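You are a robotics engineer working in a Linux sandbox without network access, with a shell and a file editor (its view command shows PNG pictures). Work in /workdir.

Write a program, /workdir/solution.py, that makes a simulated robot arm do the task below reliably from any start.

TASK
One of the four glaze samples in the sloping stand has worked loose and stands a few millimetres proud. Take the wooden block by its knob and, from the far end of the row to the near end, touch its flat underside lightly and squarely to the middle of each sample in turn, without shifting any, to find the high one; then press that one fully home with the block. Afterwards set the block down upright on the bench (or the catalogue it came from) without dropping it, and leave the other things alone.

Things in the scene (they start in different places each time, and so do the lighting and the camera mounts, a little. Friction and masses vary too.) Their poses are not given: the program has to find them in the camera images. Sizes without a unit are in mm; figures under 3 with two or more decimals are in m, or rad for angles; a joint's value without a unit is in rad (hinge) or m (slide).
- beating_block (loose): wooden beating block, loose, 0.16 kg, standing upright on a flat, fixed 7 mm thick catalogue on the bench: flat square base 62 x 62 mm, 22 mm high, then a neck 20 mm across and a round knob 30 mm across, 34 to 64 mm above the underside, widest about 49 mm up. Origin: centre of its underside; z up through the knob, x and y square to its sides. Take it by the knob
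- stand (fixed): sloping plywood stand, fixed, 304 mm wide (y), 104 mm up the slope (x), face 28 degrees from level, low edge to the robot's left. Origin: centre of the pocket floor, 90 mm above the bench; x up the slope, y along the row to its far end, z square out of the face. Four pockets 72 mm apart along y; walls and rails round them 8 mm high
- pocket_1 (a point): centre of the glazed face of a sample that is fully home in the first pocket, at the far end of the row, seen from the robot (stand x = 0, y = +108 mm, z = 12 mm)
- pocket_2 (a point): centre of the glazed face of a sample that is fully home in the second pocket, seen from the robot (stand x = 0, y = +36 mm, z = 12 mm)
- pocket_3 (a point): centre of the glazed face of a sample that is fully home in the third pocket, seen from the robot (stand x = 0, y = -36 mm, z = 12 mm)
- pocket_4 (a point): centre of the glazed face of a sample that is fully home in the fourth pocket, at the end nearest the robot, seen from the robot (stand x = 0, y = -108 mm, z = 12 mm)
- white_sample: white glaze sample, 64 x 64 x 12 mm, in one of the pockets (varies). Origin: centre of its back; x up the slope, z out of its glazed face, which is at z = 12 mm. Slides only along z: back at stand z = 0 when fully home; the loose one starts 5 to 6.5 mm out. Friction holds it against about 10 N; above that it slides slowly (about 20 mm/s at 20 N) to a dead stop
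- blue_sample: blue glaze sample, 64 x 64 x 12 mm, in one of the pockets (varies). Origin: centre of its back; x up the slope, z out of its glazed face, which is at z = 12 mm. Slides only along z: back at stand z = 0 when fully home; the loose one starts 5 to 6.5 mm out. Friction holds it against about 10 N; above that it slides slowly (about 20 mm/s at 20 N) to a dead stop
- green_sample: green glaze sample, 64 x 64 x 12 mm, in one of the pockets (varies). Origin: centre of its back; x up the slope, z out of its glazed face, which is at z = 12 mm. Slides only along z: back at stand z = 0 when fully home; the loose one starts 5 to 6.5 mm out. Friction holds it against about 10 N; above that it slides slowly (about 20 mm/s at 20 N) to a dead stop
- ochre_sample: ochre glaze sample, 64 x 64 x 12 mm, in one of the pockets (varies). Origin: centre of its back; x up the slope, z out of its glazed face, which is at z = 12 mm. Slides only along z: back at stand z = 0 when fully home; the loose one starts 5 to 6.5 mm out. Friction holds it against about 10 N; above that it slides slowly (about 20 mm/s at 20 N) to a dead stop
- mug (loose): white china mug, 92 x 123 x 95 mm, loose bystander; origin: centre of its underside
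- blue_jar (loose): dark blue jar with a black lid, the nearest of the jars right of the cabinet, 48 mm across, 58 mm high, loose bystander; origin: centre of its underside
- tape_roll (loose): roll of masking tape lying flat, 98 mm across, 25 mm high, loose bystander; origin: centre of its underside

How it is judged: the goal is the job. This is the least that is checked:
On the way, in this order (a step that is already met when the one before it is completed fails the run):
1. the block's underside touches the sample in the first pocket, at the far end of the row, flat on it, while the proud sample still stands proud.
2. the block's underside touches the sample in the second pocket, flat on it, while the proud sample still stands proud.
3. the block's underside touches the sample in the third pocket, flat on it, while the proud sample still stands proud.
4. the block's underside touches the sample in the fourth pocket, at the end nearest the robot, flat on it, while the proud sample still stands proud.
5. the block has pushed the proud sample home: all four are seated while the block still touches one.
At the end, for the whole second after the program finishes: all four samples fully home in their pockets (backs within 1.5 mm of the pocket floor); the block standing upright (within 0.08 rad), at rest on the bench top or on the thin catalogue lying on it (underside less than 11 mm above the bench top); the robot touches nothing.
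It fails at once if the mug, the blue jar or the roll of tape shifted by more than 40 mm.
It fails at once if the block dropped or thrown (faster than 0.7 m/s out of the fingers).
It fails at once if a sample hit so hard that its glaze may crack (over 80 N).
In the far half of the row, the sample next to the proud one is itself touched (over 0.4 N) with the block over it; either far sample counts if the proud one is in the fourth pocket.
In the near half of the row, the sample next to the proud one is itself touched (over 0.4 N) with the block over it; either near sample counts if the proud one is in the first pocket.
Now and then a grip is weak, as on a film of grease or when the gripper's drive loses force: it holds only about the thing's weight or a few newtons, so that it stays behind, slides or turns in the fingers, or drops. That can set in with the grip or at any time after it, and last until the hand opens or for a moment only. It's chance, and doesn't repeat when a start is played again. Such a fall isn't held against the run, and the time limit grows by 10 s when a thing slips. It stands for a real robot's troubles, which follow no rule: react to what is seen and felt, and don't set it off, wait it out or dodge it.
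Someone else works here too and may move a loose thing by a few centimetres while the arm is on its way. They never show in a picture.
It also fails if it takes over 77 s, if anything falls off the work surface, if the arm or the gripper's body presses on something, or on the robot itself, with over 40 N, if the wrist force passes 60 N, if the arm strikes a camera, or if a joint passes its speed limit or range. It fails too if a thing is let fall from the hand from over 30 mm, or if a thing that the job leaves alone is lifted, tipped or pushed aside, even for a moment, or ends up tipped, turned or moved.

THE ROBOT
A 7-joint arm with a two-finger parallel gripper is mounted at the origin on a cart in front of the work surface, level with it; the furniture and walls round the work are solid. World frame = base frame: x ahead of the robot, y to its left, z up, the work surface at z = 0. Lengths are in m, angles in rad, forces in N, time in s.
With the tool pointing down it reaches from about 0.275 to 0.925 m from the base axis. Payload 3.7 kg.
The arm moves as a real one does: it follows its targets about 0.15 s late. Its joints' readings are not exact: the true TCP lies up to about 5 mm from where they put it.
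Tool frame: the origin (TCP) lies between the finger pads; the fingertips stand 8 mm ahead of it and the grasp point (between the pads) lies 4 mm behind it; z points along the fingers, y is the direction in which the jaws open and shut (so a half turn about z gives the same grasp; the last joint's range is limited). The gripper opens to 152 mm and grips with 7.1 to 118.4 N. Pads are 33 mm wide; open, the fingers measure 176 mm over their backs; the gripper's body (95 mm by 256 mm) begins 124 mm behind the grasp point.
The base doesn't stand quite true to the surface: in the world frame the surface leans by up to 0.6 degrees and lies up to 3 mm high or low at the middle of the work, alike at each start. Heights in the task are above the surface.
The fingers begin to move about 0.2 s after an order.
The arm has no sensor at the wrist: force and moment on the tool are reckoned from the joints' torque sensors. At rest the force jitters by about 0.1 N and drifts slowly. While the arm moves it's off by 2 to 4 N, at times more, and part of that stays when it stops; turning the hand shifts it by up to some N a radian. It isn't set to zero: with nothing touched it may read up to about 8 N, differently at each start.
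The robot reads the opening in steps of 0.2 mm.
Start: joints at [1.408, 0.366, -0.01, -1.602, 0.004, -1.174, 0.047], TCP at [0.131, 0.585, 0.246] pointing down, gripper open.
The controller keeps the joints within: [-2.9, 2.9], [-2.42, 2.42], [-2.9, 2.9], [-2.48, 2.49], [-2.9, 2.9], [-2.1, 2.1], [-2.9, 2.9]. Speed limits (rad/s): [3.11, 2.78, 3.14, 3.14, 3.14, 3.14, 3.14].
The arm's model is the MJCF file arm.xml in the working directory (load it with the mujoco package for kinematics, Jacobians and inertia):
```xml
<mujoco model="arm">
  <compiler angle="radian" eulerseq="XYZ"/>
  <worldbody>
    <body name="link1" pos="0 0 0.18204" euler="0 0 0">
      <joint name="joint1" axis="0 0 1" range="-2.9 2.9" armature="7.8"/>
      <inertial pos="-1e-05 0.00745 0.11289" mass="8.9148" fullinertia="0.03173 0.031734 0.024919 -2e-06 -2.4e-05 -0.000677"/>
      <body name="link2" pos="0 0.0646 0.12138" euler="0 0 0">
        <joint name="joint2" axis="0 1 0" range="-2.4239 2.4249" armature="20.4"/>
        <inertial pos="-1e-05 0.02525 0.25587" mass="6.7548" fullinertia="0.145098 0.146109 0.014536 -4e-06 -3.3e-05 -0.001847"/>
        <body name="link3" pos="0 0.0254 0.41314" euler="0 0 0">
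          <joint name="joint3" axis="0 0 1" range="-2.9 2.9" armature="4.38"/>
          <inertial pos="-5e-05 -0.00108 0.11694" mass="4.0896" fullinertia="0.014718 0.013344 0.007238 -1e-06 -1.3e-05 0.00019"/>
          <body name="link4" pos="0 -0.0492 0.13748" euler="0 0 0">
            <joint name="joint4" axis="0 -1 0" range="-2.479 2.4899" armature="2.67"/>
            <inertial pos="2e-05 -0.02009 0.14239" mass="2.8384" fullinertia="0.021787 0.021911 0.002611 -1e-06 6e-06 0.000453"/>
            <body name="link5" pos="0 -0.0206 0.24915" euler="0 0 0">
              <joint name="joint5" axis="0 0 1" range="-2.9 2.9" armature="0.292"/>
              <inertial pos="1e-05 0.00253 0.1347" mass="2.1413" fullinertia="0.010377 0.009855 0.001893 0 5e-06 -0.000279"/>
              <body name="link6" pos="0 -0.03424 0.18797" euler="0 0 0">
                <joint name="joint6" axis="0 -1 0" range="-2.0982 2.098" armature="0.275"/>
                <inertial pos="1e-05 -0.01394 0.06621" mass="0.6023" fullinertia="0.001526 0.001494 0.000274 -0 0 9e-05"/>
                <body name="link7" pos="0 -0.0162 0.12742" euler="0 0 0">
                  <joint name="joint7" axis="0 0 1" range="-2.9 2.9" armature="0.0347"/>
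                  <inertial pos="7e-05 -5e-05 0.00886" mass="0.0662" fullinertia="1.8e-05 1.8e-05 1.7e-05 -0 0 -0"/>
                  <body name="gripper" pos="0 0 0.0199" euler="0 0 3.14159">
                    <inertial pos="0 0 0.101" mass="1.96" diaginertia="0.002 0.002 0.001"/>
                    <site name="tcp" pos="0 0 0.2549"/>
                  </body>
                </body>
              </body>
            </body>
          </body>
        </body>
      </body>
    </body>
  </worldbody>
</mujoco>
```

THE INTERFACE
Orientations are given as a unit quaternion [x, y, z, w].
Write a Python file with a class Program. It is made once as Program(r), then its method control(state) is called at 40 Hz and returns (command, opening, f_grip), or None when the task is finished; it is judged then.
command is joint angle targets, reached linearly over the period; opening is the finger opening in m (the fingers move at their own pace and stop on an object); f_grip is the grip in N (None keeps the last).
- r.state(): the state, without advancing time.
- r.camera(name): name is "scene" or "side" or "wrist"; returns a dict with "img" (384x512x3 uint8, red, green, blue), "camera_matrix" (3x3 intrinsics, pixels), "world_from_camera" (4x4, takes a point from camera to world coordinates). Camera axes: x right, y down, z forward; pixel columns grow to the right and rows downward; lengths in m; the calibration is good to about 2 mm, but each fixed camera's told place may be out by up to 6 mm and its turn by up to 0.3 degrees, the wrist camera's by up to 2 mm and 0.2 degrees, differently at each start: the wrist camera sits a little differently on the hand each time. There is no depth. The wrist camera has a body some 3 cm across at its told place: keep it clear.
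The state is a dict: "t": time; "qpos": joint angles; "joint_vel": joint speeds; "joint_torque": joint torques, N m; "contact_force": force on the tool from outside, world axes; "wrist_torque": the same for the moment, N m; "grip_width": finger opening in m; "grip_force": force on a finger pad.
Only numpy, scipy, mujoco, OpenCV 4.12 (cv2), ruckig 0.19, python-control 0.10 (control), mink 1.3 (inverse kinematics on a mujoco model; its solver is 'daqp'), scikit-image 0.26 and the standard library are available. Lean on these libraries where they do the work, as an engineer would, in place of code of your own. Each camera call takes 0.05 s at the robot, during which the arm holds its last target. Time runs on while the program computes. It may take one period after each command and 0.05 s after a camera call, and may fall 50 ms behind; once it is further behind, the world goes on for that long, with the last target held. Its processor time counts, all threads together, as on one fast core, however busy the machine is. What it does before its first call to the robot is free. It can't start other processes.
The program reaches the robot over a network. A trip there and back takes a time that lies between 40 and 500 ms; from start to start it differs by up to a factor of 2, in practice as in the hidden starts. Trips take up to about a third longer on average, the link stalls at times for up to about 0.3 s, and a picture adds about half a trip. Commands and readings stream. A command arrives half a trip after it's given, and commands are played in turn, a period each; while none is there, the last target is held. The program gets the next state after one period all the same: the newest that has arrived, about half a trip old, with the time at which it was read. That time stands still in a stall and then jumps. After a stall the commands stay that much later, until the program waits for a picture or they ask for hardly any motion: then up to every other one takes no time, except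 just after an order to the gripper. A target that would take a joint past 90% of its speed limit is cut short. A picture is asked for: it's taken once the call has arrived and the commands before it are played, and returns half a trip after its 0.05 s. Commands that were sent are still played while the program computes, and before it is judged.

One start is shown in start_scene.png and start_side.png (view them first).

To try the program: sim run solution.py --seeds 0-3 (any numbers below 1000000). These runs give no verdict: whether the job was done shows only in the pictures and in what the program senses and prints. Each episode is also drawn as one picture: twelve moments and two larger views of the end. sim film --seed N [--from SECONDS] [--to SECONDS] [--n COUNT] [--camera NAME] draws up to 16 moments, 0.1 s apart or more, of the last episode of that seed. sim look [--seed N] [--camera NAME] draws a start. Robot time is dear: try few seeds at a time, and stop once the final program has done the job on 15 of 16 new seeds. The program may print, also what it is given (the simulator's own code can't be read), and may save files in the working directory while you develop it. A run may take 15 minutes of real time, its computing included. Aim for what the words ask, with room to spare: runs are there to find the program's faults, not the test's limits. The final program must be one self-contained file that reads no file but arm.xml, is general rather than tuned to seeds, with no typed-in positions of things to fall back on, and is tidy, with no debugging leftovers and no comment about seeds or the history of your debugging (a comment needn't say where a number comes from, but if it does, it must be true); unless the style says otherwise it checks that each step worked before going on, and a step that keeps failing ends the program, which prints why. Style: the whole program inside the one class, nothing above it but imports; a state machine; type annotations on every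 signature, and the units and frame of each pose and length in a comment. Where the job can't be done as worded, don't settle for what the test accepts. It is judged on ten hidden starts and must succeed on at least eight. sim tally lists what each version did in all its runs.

View /workdir/start_scene.png

View /workdir/start_side.png

```bash
cd /workdir; ls -la; sim --help; sim run --help; sim look --help; sim film --help; nproc; python --version
```

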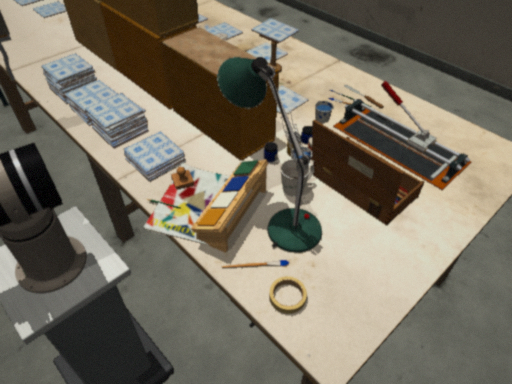

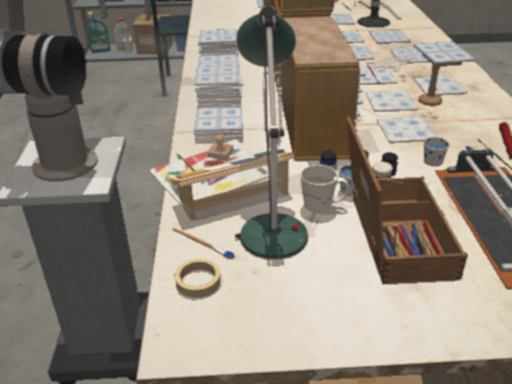

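```text
total 628
drwxr-xr-x  3 agent agent   4096 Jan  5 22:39 .
drwxr-xr-x 23 root  root    4096 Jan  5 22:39 ..
-rw-r--r--  1 agent agent   2421 Jan  1  1970 arm.xml
drwxr-xr-x  2 agent agent   4096 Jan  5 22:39 pics
-rw-r--r--  1 agent agent 331417 Jan  1  1970 start_scene.png
-rw-r--r--  1 agent agent 292751 Jan  1  1970 start_side.png
usage: sim [-h] {run,look,film,tally} ...

positional arguments:
  {run,look,film,tally}

options:
  -h, --help            show this help message and exit
usage: sim run [-h] [--seeds SEEDS] [--film] program

positional arguments:
  program

options:
  -h, --help     show this help message and exit
  --seeds SEEDS
  --film
usage: sim look [-h] [--seed SEED] [--camera CAMERA]

options:
  -h, --help       show this help message and exit
  --seed SEED
  --camera CAMERA
usage: sim film [-h] [--seed SEED] [--from START] [--to STOP] [--n N]
                [--camera CAMERA]

options:
  -h, --help       show this help message and exit
  --seed SEED
  --from START
  --to STOP
  --n N
  --camera CAMERA
4
Python 3.13.15
```

```bash
cd /workdir; for s in 0 1 2; do sim look --seed $s; done; sim look --seed 0 --camera wrist; ls -la pics; sim tally
```

```text
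picture: /workdir/pics/look_1.png
picture: /workdir/pics/look_2.png
picture: /workdir/pics/look_3.png
picture: /workdir/pics/look_4.png
total 1188
drwxr-xr-x 2 agent agent   4096 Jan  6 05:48 .
drwxr-xr-x 3 agent agent   4096 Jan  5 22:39 ..
-rw-r--r-- 1 agent agent 321977 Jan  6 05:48 look_1.png
-rw-r--r-- 1 agent agent 325760 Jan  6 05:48 look_2.png
-rw-r--r-- 1 agent agent 328485 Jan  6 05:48 look_3.png
-rw-r--r-- 1 agent agent 222751 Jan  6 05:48 look_4.png
no runs yet
```

```bash
cd /workdir; python -c "
import cv2,numpy as np
I=[cv2.imread(f'pics/look_{i}.png') for i in range(1,5)]
print([i.shape for i in I])
cv2.imwrite('/tmp/a.png',cv2.resize(np.vstack([np.hstack(I[:2]),np.hstack(I[2:])]),None,fx=1.8,fy=1.8,interpolation=cv2.INTER_CUBIC))"
```

View /tmp/a.png

```text
[(384, 512, 3), (384, 512, 3), (384, 512, 3), (384, 512, 3)]
```

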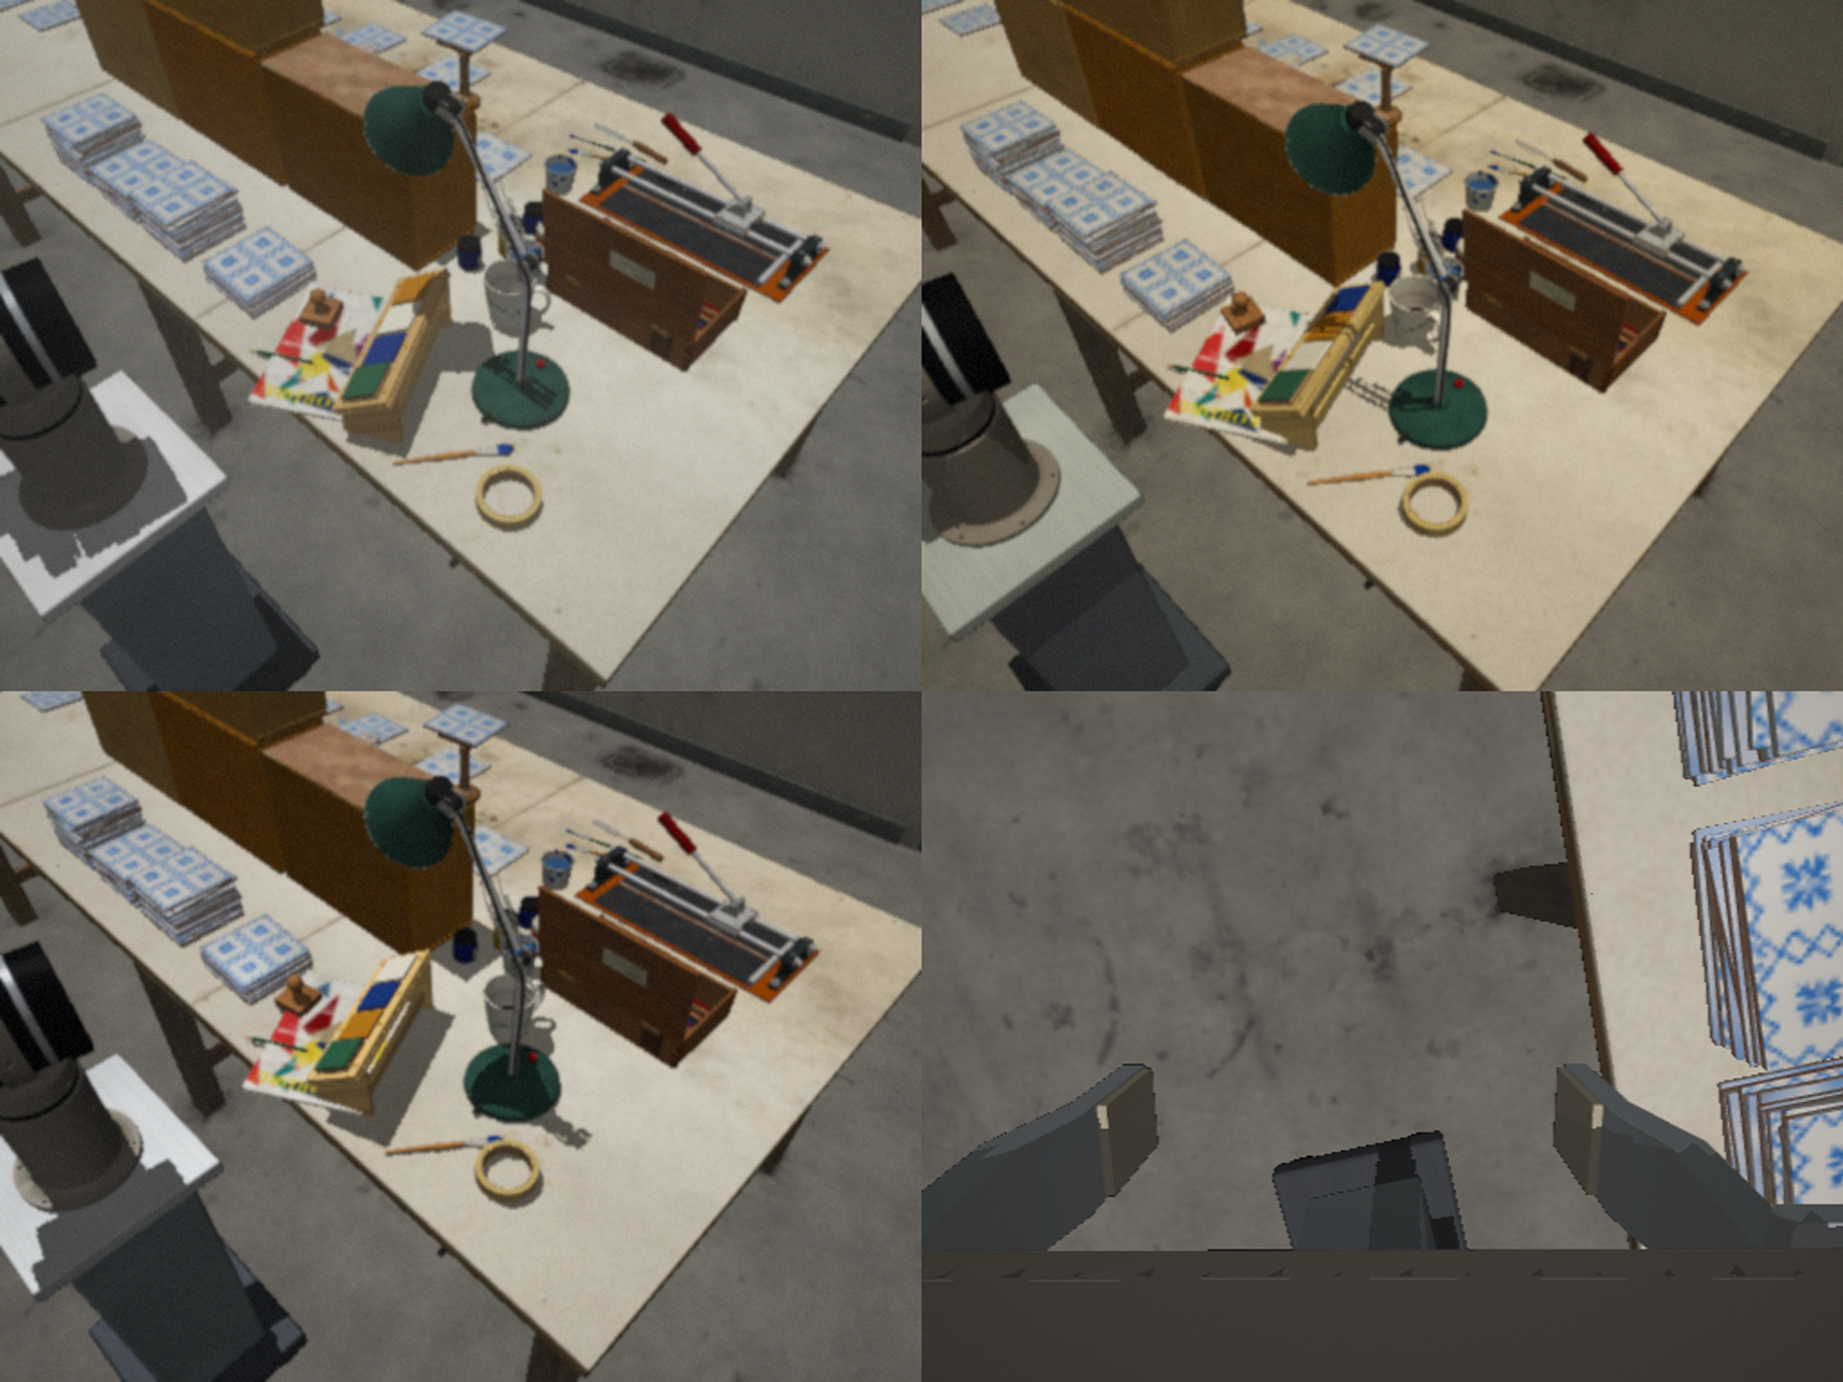

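```bash
cd /workdir; mkdir -p dev; cat > dev/p0.py <<'E'
import numpy as np, pickle, time
class Program:
    def __init__(s,r):
        s.r=r; s.n=0
    def control(s,st):
        if s.n==0:
            d={}
            for c in ('scene','side','wrist'):
                d[c]=s.r.camera(c); print(c,s.r.state()['t'],d[c]['camera_matrix'],d[c]['world_from_camera'])
            d['st']=st; print(st)
            pickle.dump(d,open('/workdir/dev/p0_%d.pkl'%(time.time()*10),'wb'))
        s.n+=1
        if s.n>3: return None
        return st['qpos'],0.15,None
E
sim run dev/p0.py --seeds 0; ls dev; sim tally
```

```text
seed 0: ran (1.91 s)
  peaks (forces smoothed over 0.04 s; joint_speed as a share of its limit): {'wrist_N': 0.05, 'joint_speed': 0.0}
  printed:
    scene 0.1333 [[419.49524271   0.         256.60255328]
     [  0.         419.49524271 188.22391148]
     [  0.           0.           1.        ]] [[ 0.68574707 -0.54242887  0.48530596 -0.05375883]
     [-0.72761197 -0.49421203  0.47574709 -0.86754442]
     [-0.01821492 -0.6793566  -0.73358219  0.98963005]
     [ 0.          0.          0.          1.        ]]
    side 0.2667 [[546.99948081   0.         256.03113463]
     [  0.         546.99948081 185.3074479 ]
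     [  0.           0.           1.        ]] [[ 0.9980158  -0.04596662  0.04302938  0.4950124 ]
     [-0.06115451 -0.54500405  0.83620017 -1.37119933]
     [-0.01498611 -0.83717242 -0.54673372  0.80545938]
     [ 0.          0.          0.          1.        ]]
    wrist 0.45 [[370.45837344   0.         254.21553273]
     [  0.         370.45837344 191.47959509]
     [  0.           0.           1.        ]] [[ 9.75755095e-01 -2.13009709e-01 -5.02877662e-02  1.60120606e-01]
     [-2.18865038e-01 -9.49332631e-01 -2.25534146e-01  6.63915171e-01]
     [ 3.01145383e-04  2.31072326e-01 -9.72936529e-01  4.81326786e-01]
     [ 0.00000000e+00  0.00000000e+00  0.00000000e+00  1.00000000e+00]]
    {'t': 0.0, 'qpos': array([ 1.4077734 ,  0.36684193, -0.00997197, -1.60257193,  0.00402759,
           -1.17375844,  0.04683883]), 'joint_vel': array([-0.00380974, -0.00163306, -0.00341691, -0.00102042,  0.00173217,
            0.00679195,  0.00042449]), 'joint_torque': array([  1.37867734, -68.35398555,  -1.48345338,  21.66107367,
            -0.60119409,  -0.73676219,  -0.1317102 ]), 'contact_force': array([ 2.26107464,  2.21700443, -3.57768571]), 'wrist_torque': array([ 0.28898159, -0.53916343, -0.15299261]), 'grip_force': 0.0, 'grip_width': 0.15246}
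seed 0 drawn, picture: /workdir/pics/film_1_0.png
1 run
p0.py
p0_17992153957.pkl
version 1, dev/p0.py: 1 runs, on seeds 0; peak wrist force 0 N, highest fall 0 mm, largest shift of a thing to be left alone 0 mm
The program as it stands hasn't run.
```

```bash
cd /workdir; cat > dev/u.py <<'E'
import numpy as np, pickle, cv2, glob, mujoco
np.set_printoptions(precision=4,suppress=True,linewidth=150)
m=mujoco.MjModel.from_xml_path('/workdir/arm.xml'); dd=mujoco.MjData(m)
def fk(q):
    dd.qpos[:]=q; mujoco.mj_kinematics(m,dd); T=np.eye(4); T[:3,:3]=dd.site_xmat[0].reshape(3,3); T[:3,3]=dd.site_xpos[0]; return T
def ray(c,u,v):
    T=c['world_from_camera']; d=T[:3,:3]@np.linalg.solve(c['camera_matrix'],[u,v,1]); return T[:3,3],d/np.linalg.norm(d)
def onz(c,u,v,z):
    o,d=ray(c,u,v); return o+d*(z-o[2])/d[2]
def tri(*R):
    A=sum(np.eye(3)-np.outer(d,d) for o,d in R); b=sum((np.eye(3)-np.outer(d,d))@o for o,d in R); return np.linalg.solve(A,b)
def proj(c,P):
    T=c['world_from_camera']; p=(np.asarray(P)-T[:3,3])@T[:3,:3]@c['camera_matrix'].T; return p[...,:2]/p[...,2:]
E
cd dev; python -c "
from u import *
d=pickle.load(open(glob.glob('p0_*.pkl')[0],'rb'))
T=fk(d['st']['qpos']);print(T);print(np.linalg.inv(T)@d['wrist']['world_from_camera']); print(dd.xpos)
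for c in ('scene','side'): cv2.imwrite(f'/tmp/{c}.png',cv2.resize(d[c]['img'][:,:,::-1],None,fx=3,fy=3,interpolation=cv2.INTER_CUBIC))
"
```

View /tmp/scene.png

View /tmp/side.png

```text
[[ 0.2189  0.9757 -0.0004  0.1312]
 [ 0.9757 -0.2189 -0.0015  0.585 ]
 [-0.0016 -0.0001 -1.      0.2458]
 [ 0.      0.      0.      1.    ]]
[[ 0.0001 -0.9733 -0.2295  0.083 ]
 [ 1.     -0.      0.0004  0.0109]
 [-0.0004 -0.2295  0.9733 -0.2357]
 [ 0.      0.      0.      1.    ]]
[[ 0.      0.      0.    ]
 [ 0.      0.      0.182 ]
 [-0.0637  0.0105  0.3034]
 [-0.0648  0.1608  0.6891]
 [-0.0083  0.201   0.8176]
 [ 0.0517  0.4237  0.721 ]
 [ 0.1154  0.5884  0.648 ]
 [ 0.1313  0.5854  0.5206]
 [ 0.1313  0.5853  0.5007]]
```

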